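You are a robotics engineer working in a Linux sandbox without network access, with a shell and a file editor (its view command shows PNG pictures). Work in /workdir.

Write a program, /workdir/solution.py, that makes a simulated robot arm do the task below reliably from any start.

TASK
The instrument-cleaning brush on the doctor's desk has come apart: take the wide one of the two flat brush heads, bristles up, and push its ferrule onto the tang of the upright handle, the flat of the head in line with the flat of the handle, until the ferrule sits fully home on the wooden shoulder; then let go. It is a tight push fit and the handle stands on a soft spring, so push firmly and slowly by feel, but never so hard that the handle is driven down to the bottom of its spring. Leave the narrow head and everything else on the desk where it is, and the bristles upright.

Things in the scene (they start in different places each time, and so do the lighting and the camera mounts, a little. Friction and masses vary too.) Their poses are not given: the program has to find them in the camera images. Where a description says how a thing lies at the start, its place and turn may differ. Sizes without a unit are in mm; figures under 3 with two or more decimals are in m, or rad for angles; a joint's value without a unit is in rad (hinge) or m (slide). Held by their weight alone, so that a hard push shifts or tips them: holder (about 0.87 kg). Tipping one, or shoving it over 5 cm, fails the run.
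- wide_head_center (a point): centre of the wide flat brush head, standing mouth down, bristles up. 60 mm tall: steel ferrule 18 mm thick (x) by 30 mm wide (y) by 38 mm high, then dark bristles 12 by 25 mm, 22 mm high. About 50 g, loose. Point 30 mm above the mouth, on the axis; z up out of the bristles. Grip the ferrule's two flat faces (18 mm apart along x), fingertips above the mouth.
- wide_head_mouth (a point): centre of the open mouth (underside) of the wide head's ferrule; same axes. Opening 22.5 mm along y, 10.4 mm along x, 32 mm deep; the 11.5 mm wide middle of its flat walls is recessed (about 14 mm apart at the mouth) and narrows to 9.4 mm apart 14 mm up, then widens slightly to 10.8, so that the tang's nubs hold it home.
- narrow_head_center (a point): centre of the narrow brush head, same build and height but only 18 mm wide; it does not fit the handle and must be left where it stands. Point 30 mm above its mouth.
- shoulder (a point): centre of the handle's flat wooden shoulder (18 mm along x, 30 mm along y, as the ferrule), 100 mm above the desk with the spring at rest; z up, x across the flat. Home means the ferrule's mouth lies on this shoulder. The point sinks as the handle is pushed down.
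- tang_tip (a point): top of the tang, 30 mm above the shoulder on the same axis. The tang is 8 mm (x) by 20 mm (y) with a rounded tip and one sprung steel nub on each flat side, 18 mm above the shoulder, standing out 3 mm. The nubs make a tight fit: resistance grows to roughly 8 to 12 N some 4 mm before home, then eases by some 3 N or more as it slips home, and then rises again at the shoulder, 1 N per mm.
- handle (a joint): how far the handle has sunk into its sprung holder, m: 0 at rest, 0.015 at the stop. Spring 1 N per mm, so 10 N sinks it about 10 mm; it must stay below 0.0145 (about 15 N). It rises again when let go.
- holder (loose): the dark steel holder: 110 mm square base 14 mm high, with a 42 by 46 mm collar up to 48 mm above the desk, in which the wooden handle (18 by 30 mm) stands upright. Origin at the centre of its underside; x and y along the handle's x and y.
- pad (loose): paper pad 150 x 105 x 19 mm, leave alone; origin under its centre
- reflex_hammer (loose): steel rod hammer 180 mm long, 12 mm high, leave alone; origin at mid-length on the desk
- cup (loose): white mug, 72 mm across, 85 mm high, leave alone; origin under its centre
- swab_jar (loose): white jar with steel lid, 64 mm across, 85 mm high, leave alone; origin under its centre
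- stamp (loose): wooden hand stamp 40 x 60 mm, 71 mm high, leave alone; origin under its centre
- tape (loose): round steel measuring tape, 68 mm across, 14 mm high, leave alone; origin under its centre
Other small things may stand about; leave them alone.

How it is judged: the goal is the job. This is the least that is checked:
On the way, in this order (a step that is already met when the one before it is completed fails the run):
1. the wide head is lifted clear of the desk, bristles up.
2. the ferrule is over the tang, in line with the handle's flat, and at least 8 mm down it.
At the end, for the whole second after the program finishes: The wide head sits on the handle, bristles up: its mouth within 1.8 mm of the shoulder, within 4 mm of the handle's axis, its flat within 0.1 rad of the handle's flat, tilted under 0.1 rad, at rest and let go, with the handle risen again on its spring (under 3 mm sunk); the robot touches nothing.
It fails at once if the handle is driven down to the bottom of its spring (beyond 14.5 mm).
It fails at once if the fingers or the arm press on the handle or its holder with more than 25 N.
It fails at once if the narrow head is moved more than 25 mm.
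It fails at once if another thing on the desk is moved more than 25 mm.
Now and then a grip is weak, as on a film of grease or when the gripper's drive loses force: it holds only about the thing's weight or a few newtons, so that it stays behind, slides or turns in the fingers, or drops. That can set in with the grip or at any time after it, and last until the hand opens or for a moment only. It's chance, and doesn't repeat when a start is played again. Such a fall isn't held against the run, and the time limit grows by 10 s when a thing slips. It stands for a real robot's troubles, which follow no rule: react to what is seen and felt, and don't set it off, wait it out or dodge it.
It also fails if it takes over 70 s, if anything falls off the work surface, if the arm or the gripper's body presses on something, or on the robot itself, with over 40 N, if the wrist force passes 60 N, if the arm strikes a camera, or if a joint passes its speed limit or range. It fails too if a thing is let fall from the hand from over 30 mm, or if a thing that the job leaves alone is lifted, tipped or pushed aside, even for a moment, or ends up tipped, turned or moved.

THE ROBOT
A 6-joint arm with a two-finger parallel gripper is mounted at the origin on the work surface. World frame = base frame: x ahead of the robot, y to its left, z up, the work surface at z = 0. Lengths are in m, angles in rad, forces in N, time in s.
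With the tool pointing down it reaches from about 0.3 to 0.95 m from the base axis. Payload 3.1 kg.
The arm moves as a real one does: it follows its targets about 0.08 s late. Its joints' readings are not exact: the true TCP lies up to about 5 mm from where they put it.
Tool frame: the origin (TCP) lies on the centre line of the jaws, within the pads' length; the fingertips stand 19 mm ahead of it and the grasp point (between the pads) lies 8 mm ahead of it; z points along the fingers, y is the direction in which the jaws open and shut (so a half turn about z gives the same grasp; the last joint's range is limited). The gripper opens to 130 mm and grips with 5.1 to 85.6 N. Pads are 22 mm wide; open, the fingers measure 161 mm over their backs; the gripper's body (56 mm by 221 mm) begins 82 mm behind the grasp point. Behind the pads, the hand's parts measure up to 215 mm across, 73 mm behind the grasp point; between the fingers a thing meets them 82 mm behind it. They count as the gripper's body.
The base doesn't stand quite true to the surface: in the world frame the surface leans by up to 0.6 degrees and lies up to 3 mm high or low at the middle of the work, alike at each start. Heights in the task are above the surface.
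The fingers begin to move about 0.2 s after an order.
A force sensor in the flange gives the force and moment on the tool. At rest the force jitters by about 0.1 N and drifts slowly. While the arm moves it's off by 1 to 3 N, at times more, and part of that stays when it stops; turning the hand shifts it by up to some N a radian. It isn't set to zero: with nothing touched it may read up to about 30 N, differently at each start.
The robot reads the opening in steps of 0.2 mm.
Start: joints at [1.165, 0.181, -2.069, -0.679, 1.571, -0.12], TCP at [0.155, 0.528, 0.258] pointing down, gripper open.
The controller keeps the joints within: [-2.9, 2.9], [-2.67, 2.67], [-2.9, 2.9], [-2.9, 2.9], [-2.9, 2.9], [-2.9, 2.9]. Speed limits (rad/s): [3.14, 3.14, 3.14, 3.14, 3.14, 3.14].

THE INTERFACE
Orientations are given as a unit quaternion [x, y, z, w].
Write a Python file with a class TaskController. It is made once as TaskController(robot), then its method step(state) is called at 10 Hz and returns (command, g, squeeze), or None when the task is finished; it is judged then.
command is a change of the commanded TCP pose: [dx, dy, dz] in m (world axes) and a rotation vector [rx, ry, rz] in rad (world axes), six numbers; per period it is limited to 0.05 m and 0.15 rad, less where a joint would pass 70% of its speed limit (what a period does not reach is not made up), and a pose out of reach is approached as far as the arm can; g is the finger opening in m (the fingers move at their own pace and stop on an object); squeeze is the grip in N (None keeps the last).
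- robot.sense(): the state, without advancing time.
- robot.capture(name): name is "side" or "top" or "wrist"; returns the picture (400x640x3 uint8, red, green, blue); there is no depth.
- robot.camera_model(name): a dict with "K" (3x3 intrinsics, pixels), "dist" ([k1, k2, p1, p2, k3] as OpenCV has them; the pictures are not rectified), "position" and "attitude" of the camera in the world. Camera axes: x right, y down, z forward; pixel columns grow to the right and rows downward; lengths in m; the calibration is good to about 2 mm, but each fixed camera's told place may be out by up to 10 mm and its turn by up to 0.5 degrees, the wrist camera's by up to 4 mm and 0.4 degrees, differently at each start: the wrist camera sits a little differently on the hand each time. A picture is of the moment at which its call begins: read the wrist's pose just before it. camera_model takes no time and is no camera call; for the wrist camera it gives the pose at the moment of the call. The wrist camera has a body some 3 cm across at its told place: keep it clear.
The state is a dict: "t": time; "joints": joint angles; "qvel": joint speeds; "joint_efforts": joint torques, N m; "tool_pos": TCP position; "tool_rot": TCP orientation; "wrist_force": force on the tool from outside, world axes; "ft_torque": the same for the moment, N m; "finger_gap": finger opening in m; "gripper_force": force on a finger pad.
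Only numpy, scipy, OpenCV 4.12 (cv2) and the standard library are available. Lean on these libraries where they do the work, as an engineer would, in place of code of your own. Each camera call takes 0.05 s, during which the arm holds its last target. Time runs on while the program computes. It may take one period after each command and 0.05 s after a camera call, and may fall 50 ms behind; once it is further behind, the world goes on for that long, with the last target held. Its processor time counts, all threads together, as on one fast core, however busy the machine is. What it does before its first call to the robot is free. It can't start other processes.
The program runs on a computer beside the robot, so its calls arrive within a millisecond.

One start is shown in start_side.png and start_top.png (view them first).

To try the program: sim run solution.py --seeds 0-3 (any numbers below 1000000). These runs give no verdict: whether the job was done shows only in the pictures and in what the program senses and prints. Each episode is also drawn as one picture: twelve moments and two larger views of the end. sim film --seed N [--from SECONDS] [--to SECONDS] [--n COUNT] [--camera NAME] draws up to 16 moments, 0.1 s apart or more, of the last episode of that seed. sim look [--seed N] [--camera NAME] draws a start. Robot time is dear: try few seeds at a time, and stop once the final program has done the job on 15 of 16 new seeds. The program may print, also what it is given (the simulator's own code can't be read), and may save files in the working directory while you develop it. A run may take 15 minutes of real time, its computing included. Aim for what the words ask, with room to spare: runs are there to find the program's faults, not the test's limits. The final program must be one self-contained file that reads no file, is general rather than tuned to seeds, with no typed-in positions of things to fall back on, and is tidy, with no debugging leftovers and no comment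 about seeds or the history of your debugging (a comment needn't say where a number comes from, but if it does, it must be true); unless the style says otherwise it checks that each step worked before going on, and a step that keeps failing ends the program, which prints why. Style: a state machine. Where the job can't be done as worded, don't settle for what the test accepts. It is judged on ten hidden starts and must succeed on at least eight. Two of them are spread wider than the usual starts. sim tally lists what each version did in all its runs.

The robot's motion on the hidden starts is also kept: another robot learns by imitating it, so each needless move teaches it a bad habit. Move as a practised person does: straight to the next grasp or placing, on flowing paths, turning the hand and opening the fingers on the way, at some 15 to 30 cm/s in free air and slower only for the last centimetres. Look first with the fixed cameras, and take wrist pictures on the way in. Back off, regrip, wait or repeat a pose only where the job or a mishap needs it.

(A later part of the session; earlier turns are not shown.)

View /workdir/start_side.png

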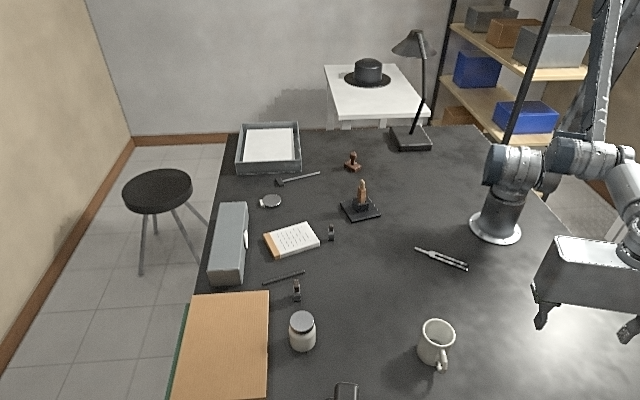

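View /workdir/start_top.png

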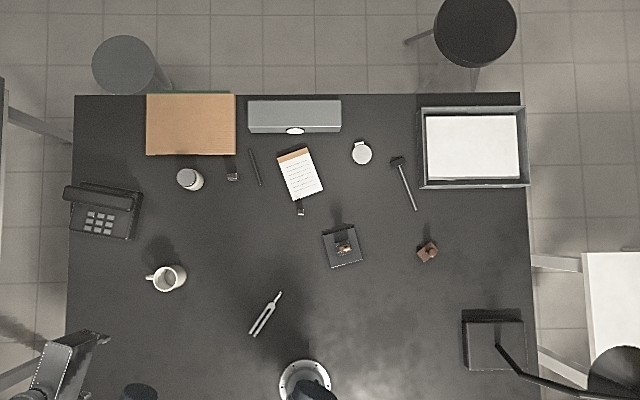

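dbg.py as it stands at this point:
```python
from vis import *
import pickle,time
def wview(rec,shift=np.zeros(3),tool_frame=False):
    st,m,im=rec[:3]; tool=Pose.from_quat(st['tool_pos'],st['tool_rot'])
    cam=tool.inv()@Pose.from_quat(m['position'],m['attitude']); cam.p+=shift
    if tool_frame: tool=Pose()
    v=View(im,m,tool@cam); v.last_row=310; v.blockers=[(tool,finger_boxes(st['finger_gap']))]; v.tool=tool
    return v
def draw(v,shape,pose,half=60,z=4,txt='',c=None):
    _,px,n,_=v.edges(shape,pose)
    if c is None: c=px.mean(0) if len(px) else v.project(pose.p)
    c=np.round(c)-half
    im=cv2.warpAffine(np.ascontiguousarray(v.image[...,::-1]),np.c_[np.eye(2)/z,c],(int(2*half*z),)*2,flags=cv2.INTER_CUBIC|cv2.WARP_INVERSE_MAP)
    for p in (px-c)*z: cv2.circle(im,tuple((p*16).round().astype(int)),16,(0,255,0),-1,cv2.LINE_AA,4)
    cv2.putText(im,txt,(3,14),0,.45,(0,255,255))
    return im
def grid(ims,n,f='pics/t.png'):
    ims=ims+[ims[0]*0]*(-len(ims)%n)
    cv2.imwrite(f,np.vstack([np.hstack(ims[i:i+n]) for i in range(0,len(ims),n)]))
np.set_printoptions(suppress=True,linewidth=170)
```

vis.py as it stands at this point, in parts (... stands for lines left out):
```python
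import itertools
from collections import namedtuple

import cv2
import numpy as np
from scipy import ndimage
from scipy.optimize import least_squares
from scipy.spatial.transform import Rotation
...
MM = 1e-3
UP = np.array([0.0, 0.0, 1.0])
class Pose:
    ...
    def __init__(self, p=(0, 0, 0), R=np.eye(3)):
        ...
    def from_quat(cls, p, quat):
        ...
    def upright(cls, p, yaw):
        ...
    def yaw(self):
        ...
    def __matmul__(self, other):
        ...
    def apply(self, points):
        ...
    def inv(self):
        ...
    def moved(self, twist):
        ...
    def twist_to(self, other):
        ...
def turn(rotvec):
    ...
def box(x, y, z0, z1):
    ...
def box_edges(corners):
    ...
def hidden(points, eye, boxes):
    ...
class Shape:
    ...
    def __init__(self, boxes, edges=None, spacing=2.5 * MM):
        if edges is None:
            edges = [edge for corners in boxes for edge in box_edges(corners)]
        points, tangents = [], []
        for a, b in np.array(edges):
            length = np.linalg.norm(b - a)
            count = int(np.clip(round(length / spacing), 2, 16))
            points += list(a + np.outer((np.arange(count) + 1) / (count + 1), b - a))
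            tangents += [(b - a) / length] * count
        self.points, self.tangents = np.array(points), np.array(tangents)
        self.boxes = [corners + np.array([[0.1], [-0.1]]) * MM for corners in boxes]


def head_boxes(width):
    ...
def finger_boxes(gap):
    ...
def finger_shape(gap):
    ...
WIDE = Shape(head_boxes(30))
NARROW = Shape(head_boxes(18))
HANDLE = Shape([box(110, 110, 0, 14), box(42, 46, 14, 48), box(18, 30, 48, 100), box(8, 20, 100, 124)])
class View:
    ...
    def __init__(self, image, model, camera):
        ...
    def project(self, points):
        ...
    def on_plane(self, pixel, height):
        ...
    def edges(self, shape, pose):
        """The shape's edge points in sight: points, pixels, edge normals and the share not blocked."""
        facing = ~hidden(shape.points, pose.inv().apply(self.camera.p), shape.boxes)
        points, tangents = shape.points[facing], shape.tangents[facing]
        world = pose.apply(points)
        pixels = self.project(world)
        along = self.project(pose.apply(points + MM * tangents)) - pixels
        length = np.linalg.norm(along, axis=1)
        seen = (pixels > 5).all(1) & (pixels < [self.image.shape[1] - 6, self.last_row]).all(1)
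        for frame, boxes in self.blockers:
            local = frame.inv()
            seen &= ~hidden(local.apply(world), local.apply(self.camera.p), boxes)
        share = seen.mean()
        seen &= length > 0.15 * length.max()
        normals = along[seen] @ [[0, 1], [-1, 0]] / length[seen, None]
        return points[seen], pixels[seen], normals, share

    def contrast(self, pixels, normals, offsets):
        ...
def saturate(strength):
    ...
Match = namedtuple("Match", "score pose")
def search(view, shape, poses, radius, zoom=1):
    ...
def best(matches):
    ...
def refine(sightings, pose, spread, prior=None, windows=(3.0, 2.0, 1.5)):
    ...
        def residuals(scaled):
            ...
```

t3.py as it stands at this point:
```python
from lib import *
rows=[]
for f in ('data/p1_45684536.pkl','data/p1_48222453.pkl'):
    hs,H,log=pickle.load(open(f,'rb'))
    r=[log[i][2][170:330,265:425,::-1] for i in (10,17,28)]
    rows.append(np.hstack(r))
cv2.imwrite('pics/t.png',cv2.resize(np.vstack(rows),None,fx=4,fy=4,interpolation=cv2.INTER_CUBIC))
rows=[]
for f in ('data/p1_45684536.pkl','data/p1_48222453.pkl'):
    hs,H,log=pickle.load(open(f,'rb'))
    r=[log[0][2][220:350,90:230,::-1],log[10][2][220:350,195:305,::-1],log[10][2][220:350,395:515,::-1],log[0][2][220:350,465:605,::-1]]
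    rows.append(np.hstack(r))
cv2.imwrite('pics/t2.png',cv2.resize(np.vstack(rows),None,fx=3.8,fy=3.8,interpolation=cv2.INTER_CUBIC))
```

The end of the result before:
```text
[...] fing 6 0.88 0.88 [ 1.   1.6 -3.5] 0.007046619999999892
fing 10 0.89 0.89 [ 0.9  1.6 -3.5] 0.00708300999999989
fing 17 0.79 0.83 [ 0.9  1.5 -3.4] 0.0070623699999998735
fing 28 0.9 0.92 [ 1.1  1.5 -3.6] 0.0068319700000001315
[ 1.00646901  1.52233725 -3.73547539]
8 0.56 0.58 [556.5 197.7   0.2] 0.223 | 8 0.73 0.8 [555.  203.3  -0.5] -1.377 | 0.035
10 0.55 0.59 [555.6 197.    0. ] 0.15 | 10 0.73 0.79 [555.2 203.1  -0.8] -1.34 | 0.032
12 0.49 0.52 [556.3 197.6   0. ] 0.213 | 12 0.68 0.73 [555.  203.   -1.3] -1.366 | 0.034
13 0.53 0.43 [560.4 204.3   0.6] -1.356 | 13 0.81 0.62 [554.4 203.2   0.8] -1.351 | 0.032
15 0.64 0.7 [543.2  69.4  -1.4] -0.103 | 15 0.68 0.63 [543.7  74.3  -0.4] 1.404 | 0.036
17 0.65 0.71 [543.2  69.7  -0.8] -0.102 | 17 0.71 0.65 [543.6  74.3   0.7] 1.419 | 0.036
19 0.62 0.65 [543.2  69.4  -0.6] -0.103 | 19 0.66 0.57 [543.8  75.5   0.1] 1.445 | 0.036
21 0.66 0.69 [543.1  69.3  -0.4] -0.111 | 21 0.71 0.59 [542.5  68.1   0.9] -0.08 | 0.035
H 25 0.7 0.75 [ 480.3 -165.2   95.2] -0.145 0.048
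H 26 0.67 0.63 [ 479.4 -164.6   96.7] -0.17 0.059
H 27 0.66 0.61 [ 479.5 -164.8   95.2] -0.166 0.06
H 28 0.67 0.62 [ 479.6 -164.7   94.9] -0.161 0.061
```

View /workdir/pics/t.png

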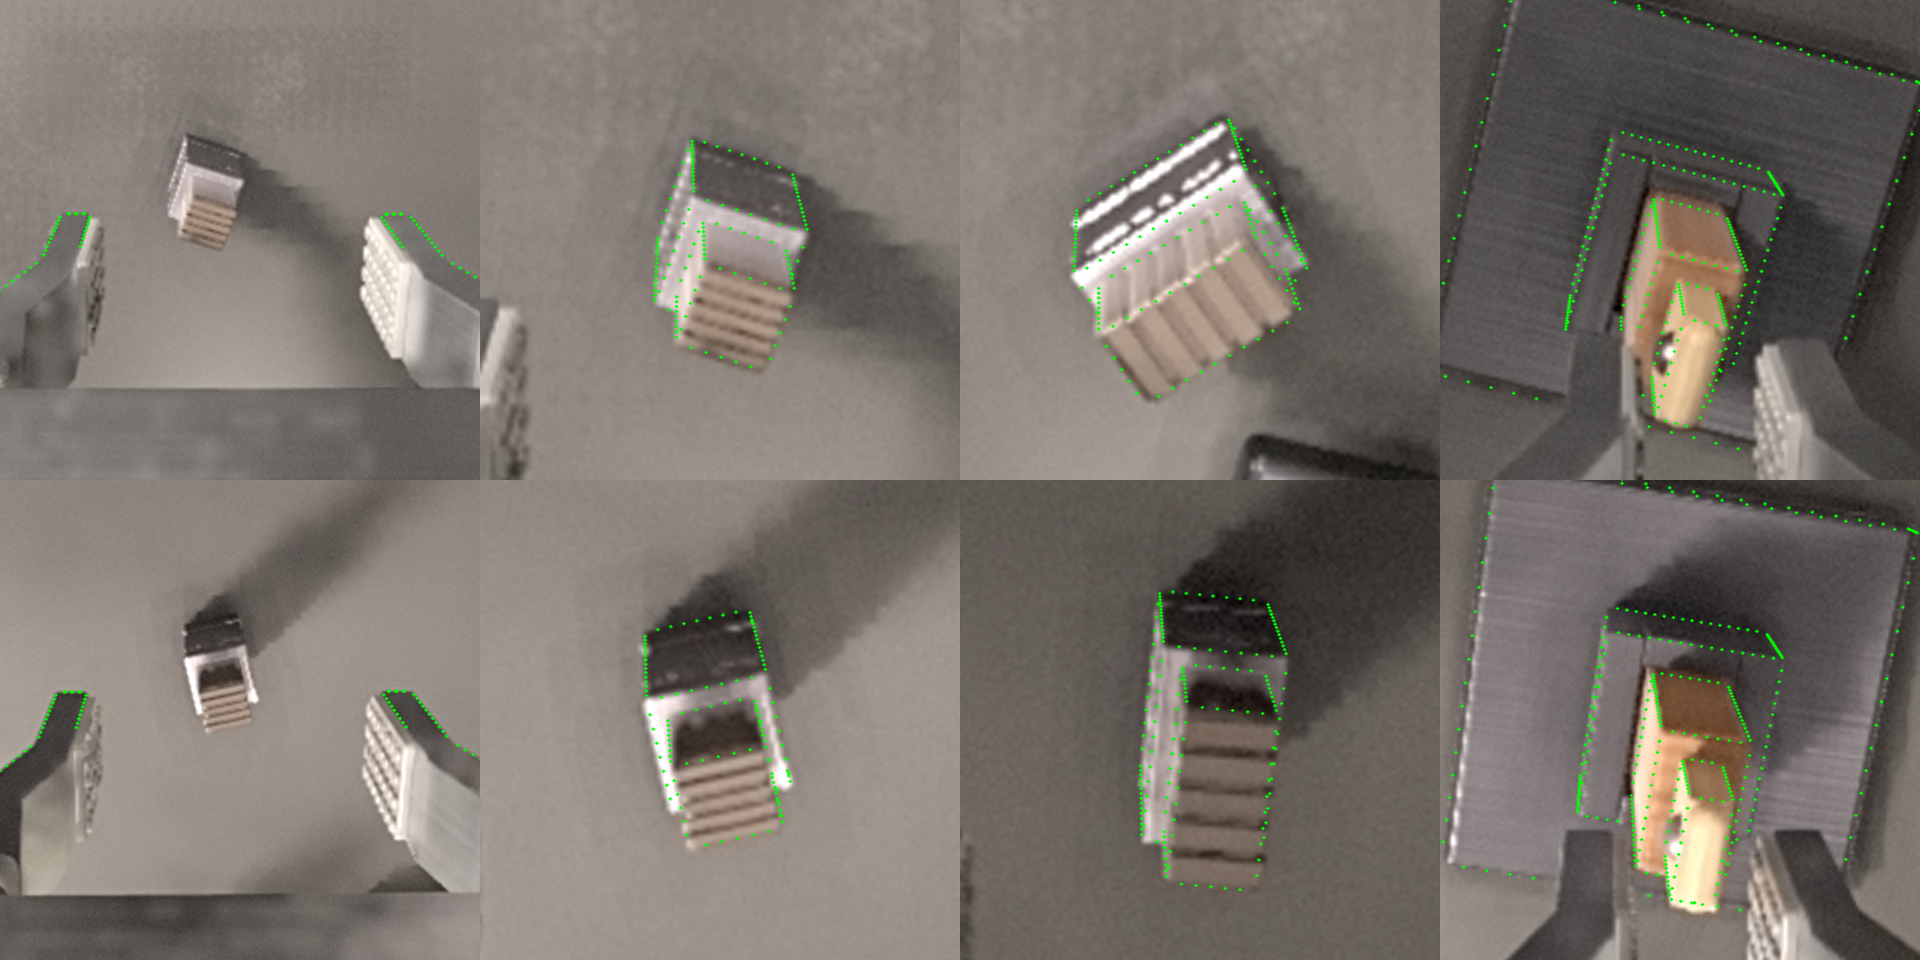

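```bash
cd /workdir; python3 - <<'E'
s=open('vis.py').read()
s=s.replace('''        points, tangents = [], []
        for a, b in np.array(edges):
            length = np.linalg.norm(b - a)
            count = int(np.clip(round(length / spacing), 2, 16))
            points += list(a + np.outer((np.arange(count) + 1) / (count + 1), b - a))
            tangents += [(b - a) / length] * count
        self.points, self.tangents = np.array(points), np.array(tangents)
''','''        points, steps = [], []
        for a, b in np.array(edges):
            count = int(np.clip(round(np.linalg.norm(b - a) / spacing), 2, 14))
            points += list(a + np.outer((np.arange(count) + 1) / (count + 1), b - a))
            steps += [(b - a) / np.linalg.norm(b - a) * spacing] * count
        self.points, self.steps = np.array(points), np.array(steps)
''')
s=s.replace('''        points, tangents = shape.points[facing], shape.tangents[facing]
''','''        points, steps = shape.points[facing], shape.steps[facing]
        along = self.project(pose.apply(points + steps)) - self.project(pose.apply(points))
        length = np.linalg.norm(along, axis=1)
        # Foreshortened edges keep only as many points as their length in the picture warrants.
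        kept = np.diff(np.floor(np.cumsum(np.minimum(1, length / np.percentile(length, 75)))), prepend=0) > 0
        points, normals = points[kept], along[kept] @ [[0, 1], [-1, 0]] / length[kept, None]
''')
s=s.replace('''        along = self.project(pose.apply(points + MM * tangents)) - pixels
        length = np.linalg.norm(along, axis=1)
''','')
s=s.replace('''        share = seen.mean()
        seen &= length > 0.15 * length.max()
        normals = along[seen] @ [[0, 1], [-1, 0]] / length[seen, None]
        return points[seen], pixels[seen], normals, share
''','''        return points[seen], pixels[seen], normals[seen], seen.mean()
''')
open('vis.py','w').write(s)
E
cat > surv.py <<'E'
from vis import *

class Survey:
    """Finds the handle and the heads on the desk by sweeping both fixed cameras over a grid of places."""

    CELL = 4 * MM

    def __init__(self, side, top):
        self.side, self.top = side, top
        self.grid = np.dstack(np.meshgrid(np.arange(0.26, 0.84, self.CELL), np.arange(-0.46, 0.48, self.CELL),
                                          indexing="ij")).astype(np.float32)
        self.maps = {}

    def layer(self, view, picture, height):
        """The picture resampled on the grid, at a height above the desk."""
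        if (view, height) not in self.maps:
            coarse = self.grid[::4, ::4]
            pixels = view.project(np.dstack([coarse, np.full(coarse.shape[:2], height)])).astype(np.float32)
            self.maps[view, height] = cv2.warpAffine(pixels, np.c_[4 * np.eye(2), [0, 0]], self.grid.shape[1::-1])
        return cv2.remap(picture, self.maps[view, height], None, cv2.INTER_LINEAR)

    def ring(self, layer, inner, outer):
        """The layer's mean over a ring about each cell."""
        n = int(outer / self.CELL)
        radius = np.hypot(*np.mgrid[-n:n + 1, -n:n + 1]) * self.CELL
        kernel = ((radius >= inner) & (radius <= outer)).astype(np.float32)
        return cv2.filter2D(layer, -1, kernel / kernel.sum())

    def peaks(self, score, count):
        cells = np.argwhere((score == ndimage.maximum_filter(score, 15)) & (score > 0.15))
        cells = sorted(map(tuple, cells), key=lambda cell: -score[cell])[:count]
        return [(score[cell], np.r_[self.grid[cell], 0]) for cell in cells]

    def match(self, shape, place, yaws, zoom):
        """The best turn of a shape near a place; each camera may be off by its own few pixels."""
        poses = [Pose.upright(place, yaw) for yaw in yaws]
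        above, beside = search(self.top, shape, poses, 4, zoom), search(self.side, shape, poses, 4, zoom)
        return best(Match((a.score + b.score) / 2, Pose((a.pose.p + b.pose.p) / 2, a.pose.R))
                    for a, b in zip(above, beside))

    def handle(self):
        """The handle is a slim column of wood colour on a square base."""
        side, top = woodiness(self.side.image), woodiness(self.top.image)
        column = np.mean([self.layer(self.side, side, z) for z in (0.06, 0.075, 0.09, 0.105)], 0)
        column -= (np.roll(column, 8, 0) + np.roll(column, -8, 0)) / 2
        above = self.layer(self.top, top, 0.1)
        spot = self.ring(above, 0, 12 * MM) - 2 * self.ring(above, 26 * MM, 44 * MM)
        score = np.sqrt(cv2.GaussianBlur(column, (0, 0), 1).clip(0, 1) * spot.clip(0, 1))
        matches = [self.match(HANDLE, place, np.radians(np.arange(-90, 90, 6)), 1) for _, place in self.peaks(score, 3)]
        self.dbg=matches
        return best(matches) if matches else None

    def heads(self, handle):
        """A head is a small, dull, finely textured column."""
        side, top = texture(self.side.image), texture(self.top.image)
        slices = np.array([self.layer(self.side, side, z) for z in (0.005, 0.02, 0.035, 0.05)])
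        flanks = np.array([np.roll(slices[2], cells, 0) for cells in (-7, 7)])
        column = (slices.min(0) + slices.mean(0) - flanks.min(0) - flanks.mean(0) / 2) / 2
        above = self.layer(self.top, top, 0.035)
        spot = self.ring(above, 0, 9 * MM) - self.ring(above, 26 * MM, 36 * MM)
        pale = self.ring(self.layer(self.top, paleness(self.top.image), 0.035), 0, 22 * MM)
        score = np.sqrt(cv2.GaussianBlur(column, (0, 0), 1).clip(0, 1) * cv2.dilate(spot, None).clip(0, 1))
        score *= (1.1 - 2.5 * pale).clip(0, 1)
        score[(np.abs((self.grid - handle.p[:2]) @ handle.R[:2, :2]) < 63 * MM).all(-1)] = 0
        yaws = np.radians(np.arange(-90, 90, 15))
        return [(s,self.match(WIDE, place, yaws, 2),self.match(NARROW, place, yaws[:6], 2)) for s, place in self.peaks(score, 5)]


def woodiness(image):
    red, _, blue = cv2.split(cv2.GaussianBlur(image.astype(np.float32), (0, 0), 0.8))
    return (((red - blue) / (red + 20) - 0.12) / 0.15).clip(0, 1)


def texture(image):
    grey = cv2.GaussianBlur(cv2.cvtColor(image, cv2.COLOR_RGB2GRAY).astype(np.float32), (0, 0), 0.7)
    energy = cv2.GaussianBlur(np.abs(cv2.Laplacian(grey, -1)), (0, 0), 1.3)
    return ((energy - 3.5) / 5.5).clip(0, 1)


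def paleness(image):
    red = cv2.GaussianBlur(image[..., 0], (0, 0), 1)
    excess = cv2.morphologyEx(red, cv2.MORPH_TOPHAT, np.ones((75, 75), np.uint8))
    return ((excess.astype(np.float32) - 45) / 30).clip(0, 1)
E
cat > t6.py <<'E'
from dbg import *
from surv import *
import glob
ims=[]
for f in sorted(glob.glob('data/s0*.pkl')):
    d=pickle.load(open(f,'rb')); t=time.process_time()
    s,tp=[View(d[n][1],d[n][0],Pose.from_quat(d[n][0]['position'],d[n][0]['attitude'])) for n in ('side','top')]
    S=Survey(s,tp); H=S.handle(); t1=time.process_time()-t; hs=S.heads(H.pose)
    print(f[6:9],'%.2f %.2f'%(t1,time.process_time()-t),'H',H.pose.p[:2].round(3),round(H.pose.yaw,2),np.round([m.score for m in S.dbg],2),' | '.join('%s %.2f w%.2f n%.2f y%.1f'%(w.pose.p[:2].round(2),c,w.score,n.score,w.pose.yaw) for c,w,n in hs))
    for c,w,n in sorted(hs[:2],key=lambda h:-h[1].pose.p[1]):
        for v in (tp,s):
            c0=np.round(v.project(w.pose.p+[0,0,.03]))-14
            im=cv2.warpAffine(np.ascontiguousarray(v.image[...,::-1]),np.c_[np.eye(2)/5.5,c0],(154,154),flags=cv2.INTER_CUBIC|cv2.WARP_INVERSE_MAP)
            im=cv2.convertScaleAbs(im,alpha=1.7,beta=-20); cv2.putText(im,f[7:9]+' %.2f'%(w.score-n.score) if v is tp else '%.1f'%w.pose.yaw,(2,13),0,.45,(0,255,255)); ims.append(im)
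grid(ims,12)
E
OMP_NUM_THREADS=1 python3 t6.py
```

View /workdir/pics/t.png

```text
000 0.12 0.19 H [ 0.552 -0.086] -0.52 [0.65 0.38 0.37] [0.55 0.08] 0.88 w0.52 n0.59 y0.5 | [0.59 0.26] 0.75 w0.53 n0.51 y-1.0 | [ 0.42 -0.37] 0.72 w0.54 n0.55 y-1.6 | [ 0.54 -0.17] 0.71 w0.49 n0.51 y1.0 | [ 0.62 -0.39] 0.68 w0.57 n0.52 y-0.0
001 0.11 0.19 H [ 0.426 -0.089] 0.52 [0.66 0.34 0.39] [0.53 0.08] 0.88 w0.54 n0.62 y-0.0 | [0.6  0.22] 0.72 w0.53 n0.52 y-0.5 | [0.64 0.28] 0.63 w0.43 n0.42 y1.3 | [ 0.37 -0.39] 0.61 w0.49 n0.53 y-0.0 | [ 0.4  -0.16] 0.60 w0.52 n0.52 y-0.3
002 0.11 0.19 H [ 0.633 -0.114] -0.52 [0.64 0.41 0.37] [0.54 0.08] 0.97 w0.52 n0.58 y-0.5 | [0.52 0.27] 0.92 w0.66 n0.61 y-0.5 | [0.48 0.36] 0.70 w0.49 n0.45 y-0.3 | [ 0.63 -0.18] 0.70 w0.49 n0.53 y1.3 | [ 0.59 -0.08] 0.65 w0.43 n0.36 y-0.5
003 0.11 0.19 H [ 0.429 -0.119] 0.1 [0.63 0.42 0.42] [0.48 0.05] 0.92 w0.50 n0.55 y-0.3 | [0.5  0.25] 0.91 w0.62 n0.53 y1.0 | [ 0.42 -0.3 ] 0.65 w0.55 n0.55 y1.3 | [ 0.62 -0.41] 0.62 w0.50 n0.50 y-0.0 | [ 0.65 -0.26] 0.59 w0.49 n0.46 y0.5
004 0.11 0.18 H [ 0.58  -0.109] -0.52 [0.66 0.34 0.39] [0.59 0.17] 0.94 w0.57 n0.57 y-1.0 | [0.57 0.02] 0.90 w0.55 n0.58 y-0.3 | [ 0.37 -0.  ] 0.74 w0.60 n0.61 y-0.5 | [ 0.57 -0.18] 0.73 w0.50 n0.52 y1.0 | [ 0.44 -0.34] 0.65 w0.52 n0.49 y1.0
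005 0.11 0.18 H [ 0.476 -0.034] -0.21 [0.61 0.37 0.39] [0.42 0.07] 0.93 w0.55 n0.54 y-0.8 | [0.45 0.26] 0.88 w0.53 n0.57 y-0.3 | [ 0.37 -0.37] 0.73 w0.53 n0.51 y0.3 | [0.43 0.42] 0.69 w0.53 n0.49 y-0.3 | [ 0.47 -0.08] 0.67 w0.51 n0.56 y1.3
006 0.11 0.18 H [ 0.475 -0.162] -0.21 [0.6  0.37 0.37] [0.55 0.2 ] 0.92 w0.52 n0.59 y0.3 | [0.54 0.07] 0.91 w0.67 n0.65 y-0.3 | [ 0.62 -0.39] 0.67 w0.45 n0.41 y-0.0 | [ 0.41 -0.29] 0.66 w0.52 n0.55 y-0.5 | [ 0.74 -0.16] 0.61 w0.48 n0.52 y0.8
007 0.11 0.18 H [ 0.497 -0.021] -0.31 [0.36 0.37 0.66] [0.44 0.3 ] 0.91 w0.61 n0.48 y-1.6 | [0.48 0.1 ] 0.75 w0.59 n0.65 y-0.3 | [ 0.46 -0.37] 0.71 w0.47 n0.49 y-1.6 | [ 0.38 -0.01] 0.66 w0.53 n0.59 y-0.3 | [ 0.49 -0.08] 0.66 w0.48 n0.51 y1.3
008 0.11 0.18 H [ 0.637 -0.203] 0.31 [0.42 0.35 0.62] [0.49 0.2 ] 0.95 w0.52 n0.58 y-0.3 | [ 0.52 -0.07] 0.91 w0.61 n0.56 y-1.3 | [ 0.62 -0.38] 0.71 w0.48 n0.46 y-0.0 | [ 0.37 -0.01] 0.66 w0.60 n0.59 y-0.5 | [ 0.59 -0.16] 0.59 w0.43 n0.39 y-1.3
009 0.11 0.18 H [ 0.481 -0.256] 0.31 [0.59 0.38 0.39] [0.48 0.24] 0.81 w0.52 n0.63 y0.8 | [0.55 0.15] 0.79 w0.57 n0.55 y-1.3 | [ 0.45 -0.32] 0.74 w0.49 n0.50 y-0.3 | [ 0.64 -0.4 ] 0.58 w0.54 n0.50 y-0.0 | [0.38 0.  ] 0.56 w0.47 n0.52 y-0.3
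010 0.11 0.18 H [ 0.524 -0.211] -0.42 [0.61 0.38 0.36] [0.5  0.01] 0.93 w0.57 n0.61 y-0.3 | [0.46 0.18] 0.91 w0.58 n0.49 y1.0 | [ 0.45 -0.37] 0.70 w0.48 n0.46 y-0.3 | [ 0.46 -0.34] 0.69 w0.55 n0.52 y0.3 | [ 0.63 -0.39] 0.67 w0.52 n0.50 y1.3
011 0.08 0.15 H [ 0.486 -0.248] -0.52 [0.65 0.36] [ 0.44 -0.03] 0.89 w0.58 n0.54 y-1.6 | [0.54 0.2 ] 0.77 w0.49 n0.53 y-0.3 | [ 0.4  -0.41] 0.72 w0.51 n0.53 y-0.3 | [0.39 0.34] 0.65 w0.46 n0.43 y-0.3 | [ 0.38 -0.01] 0.64 w0.60 n0.60 y-0.3
012 0.11 0.18 H [ 0.517 -0.103] -0.31 [0.64 0.4  0.34] [0.52 0.03] 1.00 w0.60 n0.68 y-0.0 | [0.57 0.25] 0.82 w0.57 n0.54 y-0.5 | [0.66 0.14] 0.74 w0.51 n0.45 y-1.6 | [ 0.44 -0.37] 0.70 w0.48 n0.49 y-0.3 | [0.42 0.39] 0.70 w0.46 n0.43 y-0.5
013 0.11 0.18 H [ 0.681 -0.146] -0.21 [0.64 0.36 0.44] [0.51 0.1 ] 0.97 w0.49 n0.60 y0.3 | [0.65 0.26] 0.87 w0.57 n0.56 y-0.5 | [ 0.37 -0.38] 0.69 w0.51 n0.50 y-1.6 | [ 0.62 -0.4 ] 0.66 w0.51 n0.48 y-0.0 | [0.45 0.44] 0.65 w0.48 n0.42 y-0.5
014 0.11 0.19 H [ 0.679 -0.21 ] 0.42 [0.61 0.35 0.4 ] [0.5  0.21] 0.99 w0.49 n0.52 y1.3 | [0.61 0.17] 0.93 w0.61 n0.56 y-1.0 | [ 0.38 -0.31] 0.77 w0.50 n0.52 y0.3 | [0.41 0.4 ] 0.71 w0.49 n0.47 y-0.3 | [ 0.38 -0.  ] 0.71 w0.61 n0.58 y-0.5
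015 0.11 0.18 H [ 0.498 -0.184] -0.52 [0.67 0.35 0.42] [0.5  0.26] 0.95 w0.46 n0.53 y-0.0 | [0.47 0.  ] 0.90 w0.58 n0.53 y0.8 | [ 0.37 -0.33] 0.75 w0.55 n0.53 y-0.0 | [ 0.62 -0.39] 0.70 w0.51 n0.52 y-0.3 | [0.43 0.36] 0.67 w0.49 n0.48 y-0.3
016 0.08 0.15 H [ 0.462 -0.06 ] -0.21 [0.67 0.33] [0.54 0.28] 0.91 w0.55 n0.53 y-0.8 | [0.55 0.01] 0.80 w0.58 n0.62 y-0.3 | [ 0.44 -0.41] 0.78 w0.50 n0.50 y-0.3 | [ 0.45 -0.12] 0.66 w0.50 n0.54 y1.3 | [0.76 0.2 ] 0.58 w0.48 n0.42 y-1.6
017 0.11 0.19 H [ 0.607 -0.197] -0.1 [0.38 0.64 0.4 ] [0.52 0.21] 0.94 w0.51 n0.62 y1.3 | [ 0.51 -0.02] 0.91 w0.67 n0.60 y1.0 | [ 0.43 -0.39] 0.67 w0.54 n0.55 y-0.0 | [ 0.64 -0.29] 0.64 w0.48 n0.44 y0.5 | [ 0.37 -0.  ] 0.63 w0.62 n0.59 y-0.3
018 0.11 0.18 H [ 0.474 -0.168] -0.42 [0.37 0.67 0.38] [0.51 0.17] 0.95 w0.55 n0.57 y-0.0 | [0.53 0.08] 0.91 w0.60 n0.57 y-0.5 | [ 0.44 -0.39] 0.75 w0.55 n0.54 y-0.0 | [ 0.63 -0.38] 0.65 w0.51 n0.52 y-0.3 | [ 0.45 -0.22] 0.65 w0.50 n0.48 y1.0
019 0.11 0.19 H [ 0.595 -0.181] -0.42 [0.64 0.4  0.37] [0.45 0.07] 0.89 w0.60 n0.54 y1.3 | [0.5  0.29] 0.86 w0.49 n0.56 y-1.6 | [ 0.39 -0.33] 0.72 w0.57 n0.60 y-0.0 | [0.39 0.  ] 0.67 w0.58 n0.58 y-0.3 | [ 0.38 -0.29] 0.64 w0.57 n0.47 y-1.6
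020 0.12 0.19 H [ 0.529 -0.237] -0.0 [0.62 0.34 0.37] [0.52 0.2 ] 0.98 w0.54 n0.58 y-0.3 | [ 0.5  -0.04] 0.89 w0.63 n0.58 y1.3 | [ 0.52 -0.37] 0.79 w0.42 n0.46 y-1.6 | [ 0.35 -0.41] 0.78 w0.51 n0.52 y1.0 | [ 0.62 -0.41] 0.71 w0.50 n0.49 y-0.0
021 0.11 0.19 H [ 0.568 -0.137] -0.52 [0.65 0.36 0.43] [0.54 0.09] 0.95 w0.61 n0.59 y-0.5 | [0.58 0.25] 0.81 w0.46 n0.52 y-0.0 | [ 0.38 -0.35] 0.68 w0.49 n0.47 y1.3 | [ 0.68 -0.29] 0.67 w0.45 n0.44 y0.8 | [0.38 0.01] 0.62 w0.52 n0.60 y-0.3
022 0.11 0.19 H [ 0.608 -0.143] 0.21 [0.62 0.4  0.37] [ 0.5  -0.02] 0.84 w0.64 n0.60 y-1.6 | [0.52 0.22] 0.79 w0.57 n0.65 y-0.3 | [ 0.56 -0.1 ] 0.74 w0.40 n0.37 y-1.6 | [ 0.37 -0.  ] 0.66 w0.54 n0.56 y-0.3 | [ 0.66 -0.3 ] 0.66 w0.47 n0.48 y0.3
023 0.11 0.18 H [ 0.558 -0.209] -0.42 [0.64 0.42 0.4 ] [0.55 0.08] 0.97 w0.60 n0.66 y-0.3 | [0.66 0.25] 0.79 w0.58 n0.48 y-1.3 | [ 0.38 -0.01] 0.73 w0.57 n0.59 y-0.3 | [ 0.66 -0.31] 0.67 w0.47 n0.46 y0.3 | [ 0.42 -0.41] 0.66 w0.51 n0.52 y-0.0
```

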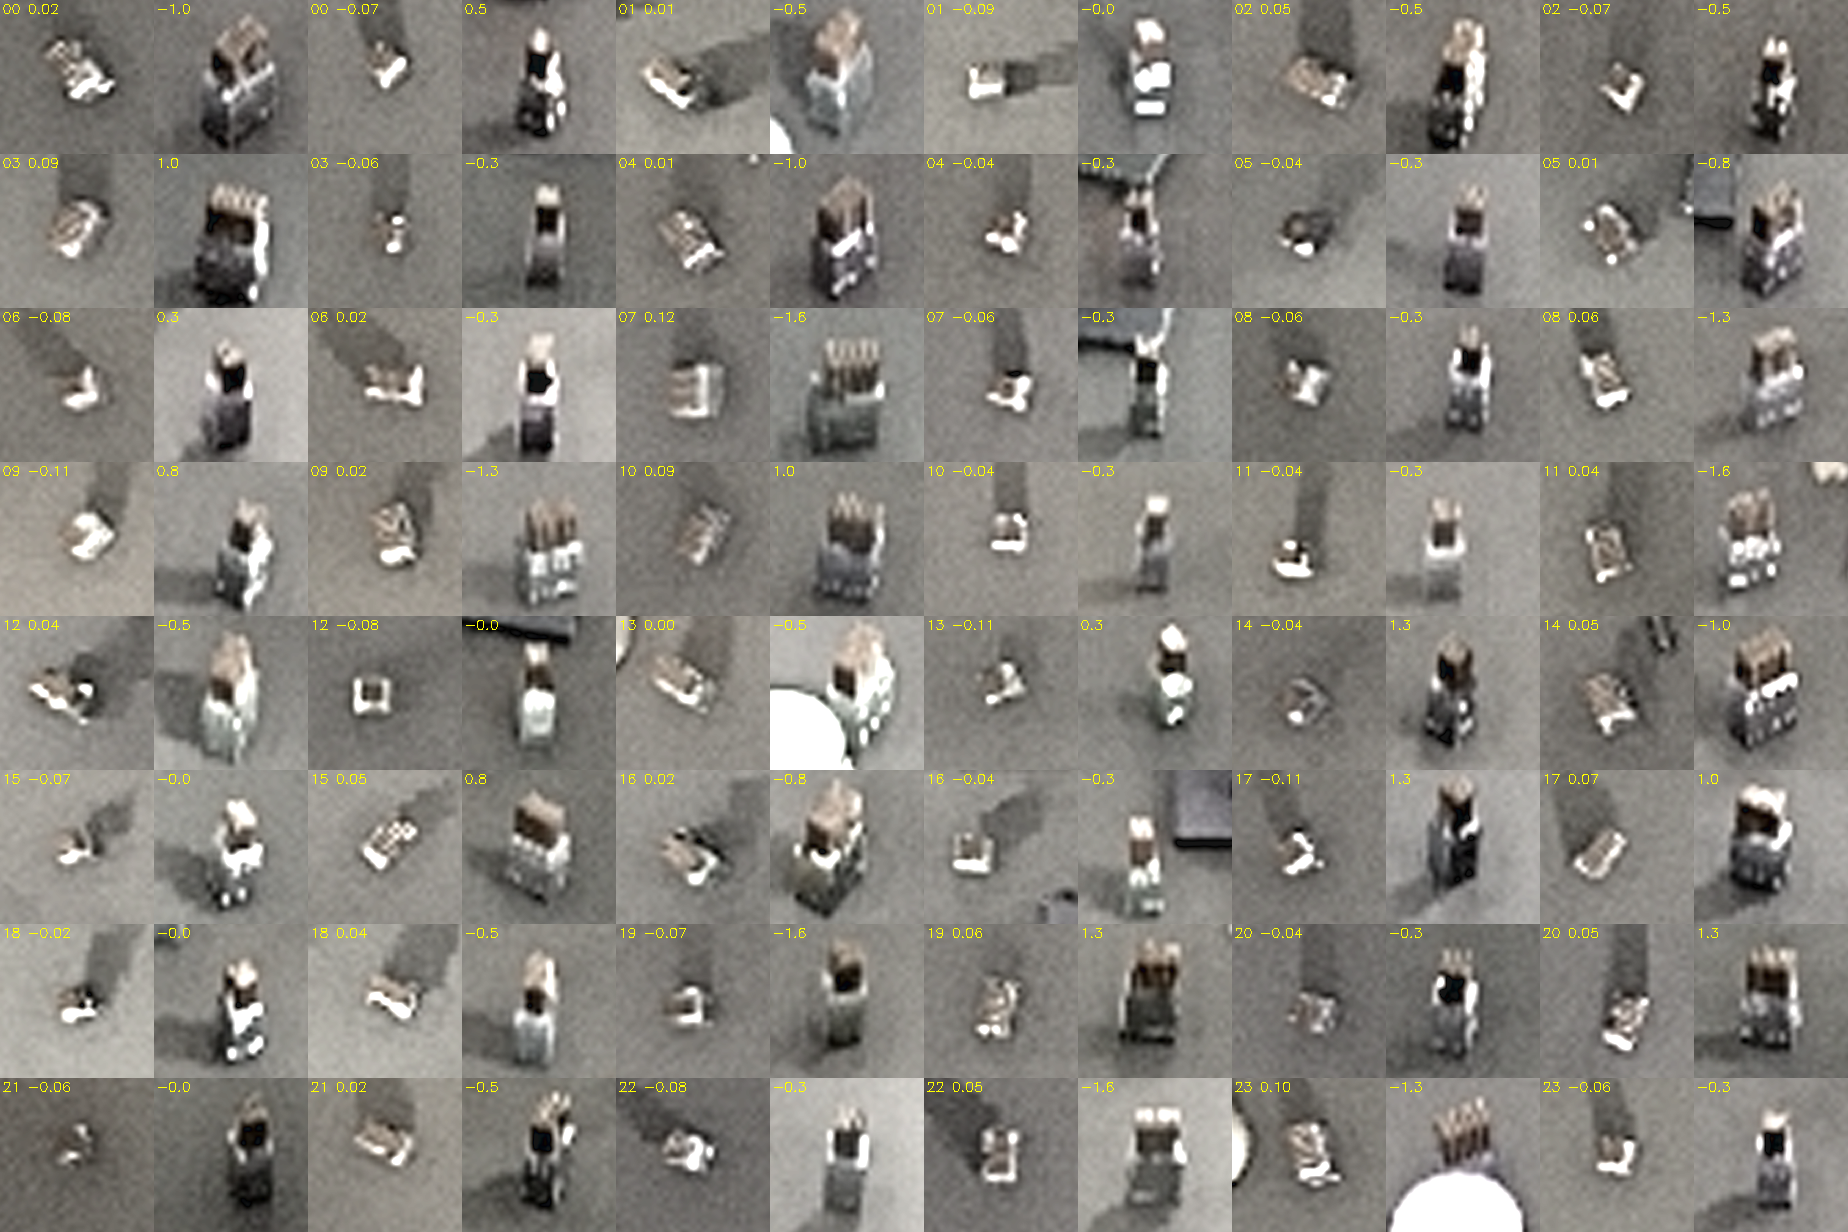

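```bash
cd /workdir; python3 - <<'E'
from dbg import *
hs,H,log=pickle.load(open('data/p1_48222453.pkl','rb'))
for i in (0,10,17,28): print(log[i][0]['joints'].round(3),log[i][0]['tool_pos'].round(3),Rotation.from_quat(log[i][0]['tool_rot']).as_matrix().round(4).ravel())
s=open('surv.py').read()
s=s.replace("        self.dbg=matches\n","")
s=s.replace('''        return [(s,self.match(WIDE, place, yaws, 2),self.match(NARROW, place, yaws[:6], 2)) for s, place in self.peaks(score, 5)]
''','''        found = []
        for merit, place in self.peaks(score, 5):
            wide, narrow = self.match(WIDE, place, yaws, 2), self.match(NARROW, place, yaws[:6], 2)
            found.append((merit + max(wide.score, narrow.score), wide.score - narrow.score, wide.pose))
        found.sort(key=lambda head: -head[0])
        found[:2] = sorted(found[:2], key=lambda head: -head[1])
        return [pose for _, _, pose in found]
''')
open('surv.py','w').write(s)
E
cat > ctl.py <<'E'
from vis import *
# --------------------------------------------------------------------- motion

PERIOD = 0.1
DOWN = turn([0, 0, np.pi / 2]) @ turn([np.pi, 0, 0])   # tool pointing down, jaws across a head of yaw 0


def tool_pose(coords):
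    """The tool pose for coordinates x, y, z, yaw and pitch about the jaw axis."""
    return Pose(coords[:3], turn(coords[3] * UP) @ DOWN @ turn([0, coords[4], 0]))


def tool_coords(pose, near_yaw=0.0):
    yaw = np.arctan2(pose.R[1, 1], pose.R[0, 1])
    local = (turn(yaw * UP) @ DOWN).T @ pose.R
    return np.r_[pose.p, near_yaw + wrap(yaw - near_yaw, 2 * np.pi), np.arctan2(local[0, 2], local[2, 2])]


def wrap(angle, period):
    return (angle + period / 2) % period - period / 2


class Stroke:
    """One smooth displacement: speed up, cruise, slow down."""

    def __init__(self, delta, duration):
        self.delta, self.duration, self.time = delta, duration, 0.0

    @property
    def left(self):
        return max(0.0, self.duration - self.time)

    def share(self):
        ramp = min(0.6, self.duration / 2)

        def ramped(t):
            t = max(t, 0.0)
            return t - ramp / 2 if t > ramp else (t - ramp / np.pi * np.sin(np.pi * t / ramp)) / 2

        t, cruise_end = min(self.time, self.duration), self.duration - ramp
        return (ramped(t) - ramped(t - cruise_end)) / cruise_end


class Motion:
    """The tool's path as a sum of overlapping strokes, so corners blend and corrections flow in."""

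    def __init__(self, tool):
        self.commanded = tool
        self.coords = tool_coords(tool)
        self.goal = self.coords.copy()
        self.strokes = []
        self.last = np.zeros(6)

    def go(self, goal, speed=0.28, duration=0.0):
        delta = np.asarray(goal, float) - self.goal
        cruise = max(np.linalg.norm(delta[:3]) / speed, np.abs(delta[3:]).max() / 1.1)
        stroke = Stroke(delta, max(duration, 0.3, cruise + min(0.6, max(cruise, np.sqrt(cruise * 0.4)))))
        self.strokes.append(stroke)
        self.goal = self.goal + delta
        return stroke

    def shift(self, offset, **pace):
        return self.go(self.goal + np.r_[offset, 0, 0], **pace)

    def creep(self, offset):
        """Move by a small offset within this period."""
        self.goal = self.goal + np.r_[offset, 0, 0]

    def halt(self):
        self.goal, self.strokes = self.coords.copy(), []

    def command(self, tool):
        """The next command; while the arm is slow, its reported pose trims what it is taken to be aiming at."""
        miss = self.commanded.twist_to(tool) + 0.8 * self.last
        pace = np.repeat([np.linalg.norm(self.last[:3]) / (6 * MM), np.linalg.norm(self.last[3:]) / 0.02], 3)
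        self.commanded = self.commanded.moved(miss * 0.25 / (1 + pace ** 2))
        for stroke in self.strokes:
            stroke.time += PERIOD
        self.strokes = [stroke for stroke in self.strokes if stroke.left > 0]
        self.coords = self.goal - sum(stroke.delta * (1 - stroke.share()) for stroke in self.strokes)
        twist = self.commanded.twist_to(tool_pose(self.coords))
        self.last = twist / max(1, np.linalg.norm(twist[:3]) / 0.05, np.linalg.norm(twist[3:]) / 0.15)
        self.commanded = self.commanded.moved(self.last)
        return self.last


# ----------------------------------------------------------------------- task

SHOULDER, TANG = 100 * MM, 30 * MM
GRIP_HEIGHT = 35 * MM
HOVER = 130 * MM
OPENING = 40 * MM
SQUEEZE = 60.0
JOINT6_RANGE = 2.75


class Abort(Exception):
    """The job cannot go on."""


class TaskController:
    def __init__(self, robot):
        self.robot = robot
        self.state = None
        self.motion = None
        self.opening = 0.13
        self.mount = np.zeros(3)
        self.finger_views = []
        self.held = None
        self.machine = self.run()

    def note(self, *a):
        pass

    def step(self, state):
        self.state = state
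        self.tool = Pose.from_quat(state["tool_pos"], state["tool_rot"])
        if self.motion is None:
            self.motion = Motion(self.tool)
        if next(self.machine, "finished") == "finished":
            return None
        return self.motion.command(self.tool), self.opening, SQUEEZE

    def run(self):
        state = self.survey
        try:
            while state:
                self.note(state.__name__)
                state = yield from state()
        except Abort as reason:
            print(f"Giving up in state '{state.__name__}': {reason}")

    def until(self, stroke, left=0.0):
        while stroke.left > left + 1e-6:
            yield

    def wait(self, seconds):
        for _ in range(round(seconds / PERIOD)):
            yield

    def fixed_view(self, name):
        model = self.robot.camera_model(name)
        return View(self.robot.capture(name), model, Pose.from_quat(model["position"], model["attitude"]))

    def wrist_view(self):
        state, model = self.robot.sense(), self.robot.camera_model("wrist")
        tool = Pose.from_quat(state["tool_pos"], state["tool_rot"])
        camera = Pose.from_quat(model["position"] + tool.R @ self.mount, model["attitude"])
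        view = View(self.robot.capture("wrist"), model, camera)
        view.tool, view.gap, view.last_row = tool, state["finger_gap"], 310
        view.blockers = [(tool, finger_boxes(view.gap))]
        if self.held:
            view.blockers.append((tool @ self.held, [box(21, 33, -1.5, 62)]))
        return view

    def in_tool_frame(self, view):
        local = copy.copy(view)
        local.camera, local.blockers = view.tool.inv() @ view.camera, []
        return local

    def calibrate(self, view):
        local = self.in_tool_frame(view)
        local.camera.p -= self.mount
        shape = finger_shape(view.gap)
        self.finger_views.append((local, shape))
        start = Pose(-self.mount)
        if len(self.finger_views) == 1:
            start = best(search(local, shape, [Pose(z * MM * UP) for z in (-4, -2, 0, 2, 4)], 14)).pose
        fit = refine(self.finger_views, start, np.r_[[4 * MM] * 3, 0.001, 0.001, 0.004], Pose())
        view.camera.p += view.tool.R @ (-fit.pose.p - self.mount)
        self.mount = -fit.pose.p
        self.note('mount', self.mount * 1e3, fit.score)

    def reachable_yaw(self, place, yaw):
        """Of the hand's two turns that line up with a flat, the nearer one that the last joint can reach."""
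        now = tool_coords(self.tool, self.motion.coords[3])
        swing = np.arctan2(place[1], place[0]) - np.arctan2(now[1], now[0])
        options = self.motion.goal[3] + wrap(yaw - self.motion.goal[3], np.pi) + np.array([0, -np.pi, np.pi])
        joint = self.state["joints"][5] + swing - (options - now[3])
        return options[np.argmax(np.abs(joint) < JOINT6_RANGE)]

    def over_head(self, height):
        return np.r_[self.head.p + height * UP, self.reachable_yaw(self.head.p, self.head.yaw), 0]

    def survey(self):
        desk = Survey(self.fixed_view("side"), self.fixed_view("top"))
        self.calibrate(self.wrist_view())
        self.handle = desk.handle().pose
        self.candidates = desk.heads(self.handle)
        self.note('handle', self.handle.p, self.handle.yaw, [(h.p, h.yaw) for h in self.candidates[:2]])
        return self.approach
        yield

    def approach(self):
        self.head = self.candidates.pop(0)
        stroke = self.motion.go(self.over_head(HOVER))
        yield from self.until(stroke, 1.2)
        self.calibrate(self.wrist_view())
        yield
        yield from self.until(stroke, 0.6)
        for _ in range(8):
            view = self.wrist_view()
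            if view.edges(WIDE, self.head)[3] > 0.9:
                break
            yield
        self.opening = OPENING
        yaws = np.radians(np.arange(-90, 90, 7.5))
        fits = [refine([(view, shape)], best(search(view, shape, [Pose.upright(self.head.p, yaw) for yaw in yaws], 26)).pose,
                       np.array([.005, .005, .003, .004, .004, .2])) for shape in (WIDE, NARROW)]
        self.note('head', [(f.score, f.pose.p, f.pose.yaw) for f in fits])
        if fits[0].score < fits[1].score - 0.06:
            return self.approach
        self.head = fits[0].pose
        self.head_views = [(view, WIDE)]
        fix = self.motion.go(self.over_head(HOVER), duration=0.5)
        yield from self.until(fix, 0.4)
        yield from self.until(stroke, 0.3)
        return self.descend

    def descend(self):
        stroke = self.motion.shift((GRIP_HEIGHT - HOVER) * UP, speed=0.14)
        for left in (0.9, 0.6):
            yield from self.until(stroke, left)
            view = self.wrist_view()
            if left < .7: self.calibrate(view)
            self.head_views.append((view, WIDE))
            fit = refine(self.head_views[-2:], self.head, np.array([.005, .005, .003, .004, .004, .2]), Pose.upright(self.head.p * [1, 1, 0], self.head.yaw))
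            self.head = fit.pose
            self.note('head', fit.score, self.head.p, self.head.yaw, view.tool.p, view.gap)
            self.motion.go(self.over_head(GRIP_HEIGHT), duration=0.4)
            yield
        yield from self.until(stroke, 0.1)
        return self.grasp

    def grasp(self):
        self.opening = 0.0
        view = self.wrist_view()
        fit = refine([self.head_views[-1], (view, WIDE)], self.head, np.array([.005, .005, .003, .004, .004, .2]), Pose.upright(self.head.p * [1, 1, 0], self.head.yaw))
        self.head = fit.pose
        self.note('head', fit.score, self.head.p, self.head.yaw, view.tool.p, view.gap)
        for _ in range(15):
            yield
            if self.state["gripper_force"] > 30:
                break
        self.note('gap', self.state["finger_gap"], self.state["gripper_force"])
        seen = self.tool.inv() @ self.head
        self.held = Pose(seen.p, DOWN.T)
        self.note('held0', self.held.p)
        self.look_at_held(self.wrist_view())
        return self.carry

    def look_at_held(self, view):
        local = self.in_tool_frame(view)
        local.blockers = [(Pose(), finger_boxes(view.gap))]
        fit = refine([(local, WIDE)], self.held, np.array([.002, .002, .0005, .003, .005, .003]))
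        self.note('held', fit.score, fit.pose.p, self.held.twist_to(fit.pose)[3:])
        self.held = Pose(fit.pose.p, self.held.R)

    def over_handle(self, height):
        yaw = self.reachable_yaw(self.handle.p, self.handle.yaw)
        mouth = self.handle.apply(SHOULDER * UP) + height * UP
        return np.r_[mouth - turn(yaw * UP) @ DOWN @ self.held.p, yaw, 0]

    def carry(self):
        goal = self.over_handle(TANG + 35 * MM)
        lift = self.motion.shift((goal[2] - self.motion.goal[2]) * UP)
        yield from self.until(lift, 0.7)
        self.look_at_held(self.wrist_view())
        stroke = self.motion.go(goal, duration=1.2)
        yield from self.until(stroke, 0.2)
        view = self.wrist_view()
        poses = [Pose.upright(self.handle.p, self.handle.yaw + d) for d in np.radians(np.arange(-9, 10, 3))]
        m = best(search(view, HANDLE, poses, 22))
        fit = refine([(view, HANDLE)], m.pose, np.array([.005, .005, .001, .004, .004, .2]))
        self.handle = fit.pose
        self.note('handle', m.score, fit.score, fit.pose.apply(SHOULDER * UP), fit.pose.yaw)
        stroke = self.motion.go(self.over_handle(TANG + 8 * MM), duration=0.8)
        for left in (0.3, 0.0):
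            yield from self.until(stroke, left)
            view = self.wrist_view()
            self.look_at_held(view)
            fit = refine([(view, HANDLE)], self.handle, np.array([.005, .005, .001, .004, .004, .2]), Pose.upright(self.handle.p * [1, 1, 0], self.handle.yaw))
            self.handle = fit.pose
            self.note('handle', fit.score, fit.pose.apply(SHOULDER * UP), fit.pose.yaw)
            self.motion.go(self.over_handle(TANG + 8 * MM), duration=0.3)
            yield
        return self.push

    def push(self):
        tare = []
        for _ in range(4):
            self.motion.creep(-1 * MM * UP)
            yield
            tare.append(self.state["wrist_force"])
        tare = np.mean(tare[-3:], 0)
        peak = 0
        for k in range(120):
            force = self.state["wrist_force"] - tare
            height = (self.tool @ self.held).p - self.handle.apply(SHOULDER * UP)
            self.note('push', self.tool.R.T @ height * 1e3, self.tool.R.T @ force, self.state["finger_gap"])
            if k % 10 == 5: self.wrist_view()
            if force[2] > 12 or height[2] < -12 * MM or (force[2] > 4 and height[2] > 22 * MM):
                break
            self.motion.creep(-(1.2 if force[2] < 7 else 0.6) * MM * UP)
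            yield
        stroke = self.motion.shift(force[2] * MM * UP, duration=0.6)
        yield from self.until(stroke)
        self.note('rest', self.state["wrist_force"] - tare)
        self.wrist_view()
        self.opening = OPENING
        yield from self.wait(0.5)
        self.wrist_view()
        yield from self.until(self.motion.shift(0.07 * UP))
        self.wrist_view()
E
sed -i 's/^import itertools/import copy\nimport itertools/' vis.py
cat > wrap.py <<'E'

# ---- dev wrapper
import pickle, time
np.set_printoptions(suppress=True,precision=4,linewidth=200)
class Rec:
    def __init__(s,r): s.r=r; s.pics=[]; s.key=None
    def sense(s): return s.r.sense()
    def camera_model(s,n): return s.r.camera_model(n)
    def capture(s,n):
        st,m=s.r.sense(),s.r.camera_model(n); im=s.r.capture(n); s.pics.append((st,m,im,n))
        if n=='top' and not s.key: s.key='%08d'%int(abs(m['position'][0])*1e8); print('KEY',s.key)
        return im
def fmt(x):
    if isinstance(x,(list,tuple)): return '('+' '.join(map(fmt,x))+')'
    if isinstance(x,(float,np.floating)): return '%.4f'%x
    return str(x)
Base=TaskController
class TaskController(Base):
    def __init__(s,r):
        s.rec=Rec(r); s.lines=[]; s.trace=[]; Base.__init__(s,s.rec)
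    def note(s,*a): s.lines.append('%.2f [%d] '%(s.state['t'],len(s.rec.pics)-1)+' '.join(map(fmt,a)))
    def step(s,st):
        t=time.process_time()
        try: out=Base.step(s,st)
        except Exception:
            import traceback; traceback.print_exc(); s.lines.append(traceback.format_exc()); out=None
        s.trace.append((st,out,time.process_time()-t))
        if out is None or st['t']>68:
            pickle.dump(dict(pics=s.rec.pics,trace=s.trace,lines=s.lines),open(f'/workdir/data/r_{s.rec.key}.pkl','wb')); return None
        return out
E
cat > run.sh <<'E'
#!/bin/bash
cd /workdir
(cat vis.py; tail -n +2 surv.py; echo; tail -n +2 ctl.py; cat wrap.py) > dev.py
sim run dev.py --seeds $1 > run.log; grep -v "KEY\|printed:\|drawn" run.log | sed 's/(forces smoothed.*limit)//'
python3 - <<'P'
import re,os,pickle
for m in re.finditer(r'seed (\d+): .*?KEY (\d+)',open('run.log').read(),re.S):
    f=f'data/r_{m[2]}.pkl'
    if os.path.exists(f):
        os.rename(f,f'data/run{m[1]}.pkl'); open(f'data/run{m[1]}.txt','w').write('\n'.join(pickle.load(open(f'data/run{m[1]}.pkl','rb'))['lines'])+'\n')
P
E
chmod +x run.sh
```

```text
[ 1.163  0.185 -2.069 -0.677  1.57  -0.123] [0.156 0.527 0.255] [ 0.2805  0.9599 -0.0014  0.9598 -0.2805 -0.0059 -0.0061  0.0003 -1.    ]
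[ 0.246  0.526 -2.129 -1.085  1.577 -1.327] [0.555 0.209 0.113] [-0.0024  1.     -0.0004  1.      0.0024  0.0061  0.0061 -0.0004 -1.    ]
[ 0.002  0.473 -2.257 -1.16   1.577 -1.57 ] [0.543 0.068 0.113] [-0.0009  1.     -0.0003  1.      0.0009  0.0061  0.0061 -0.0003 -1.    ]
[-0.457  0.26  -2.318 -1.004  1.576 -2.031] [ 0.475 -0.159  0.173] [-0.0029  1.      0.0001  1.      0.0029  0.0059  0.0059  0.0001 -1.    ]
```

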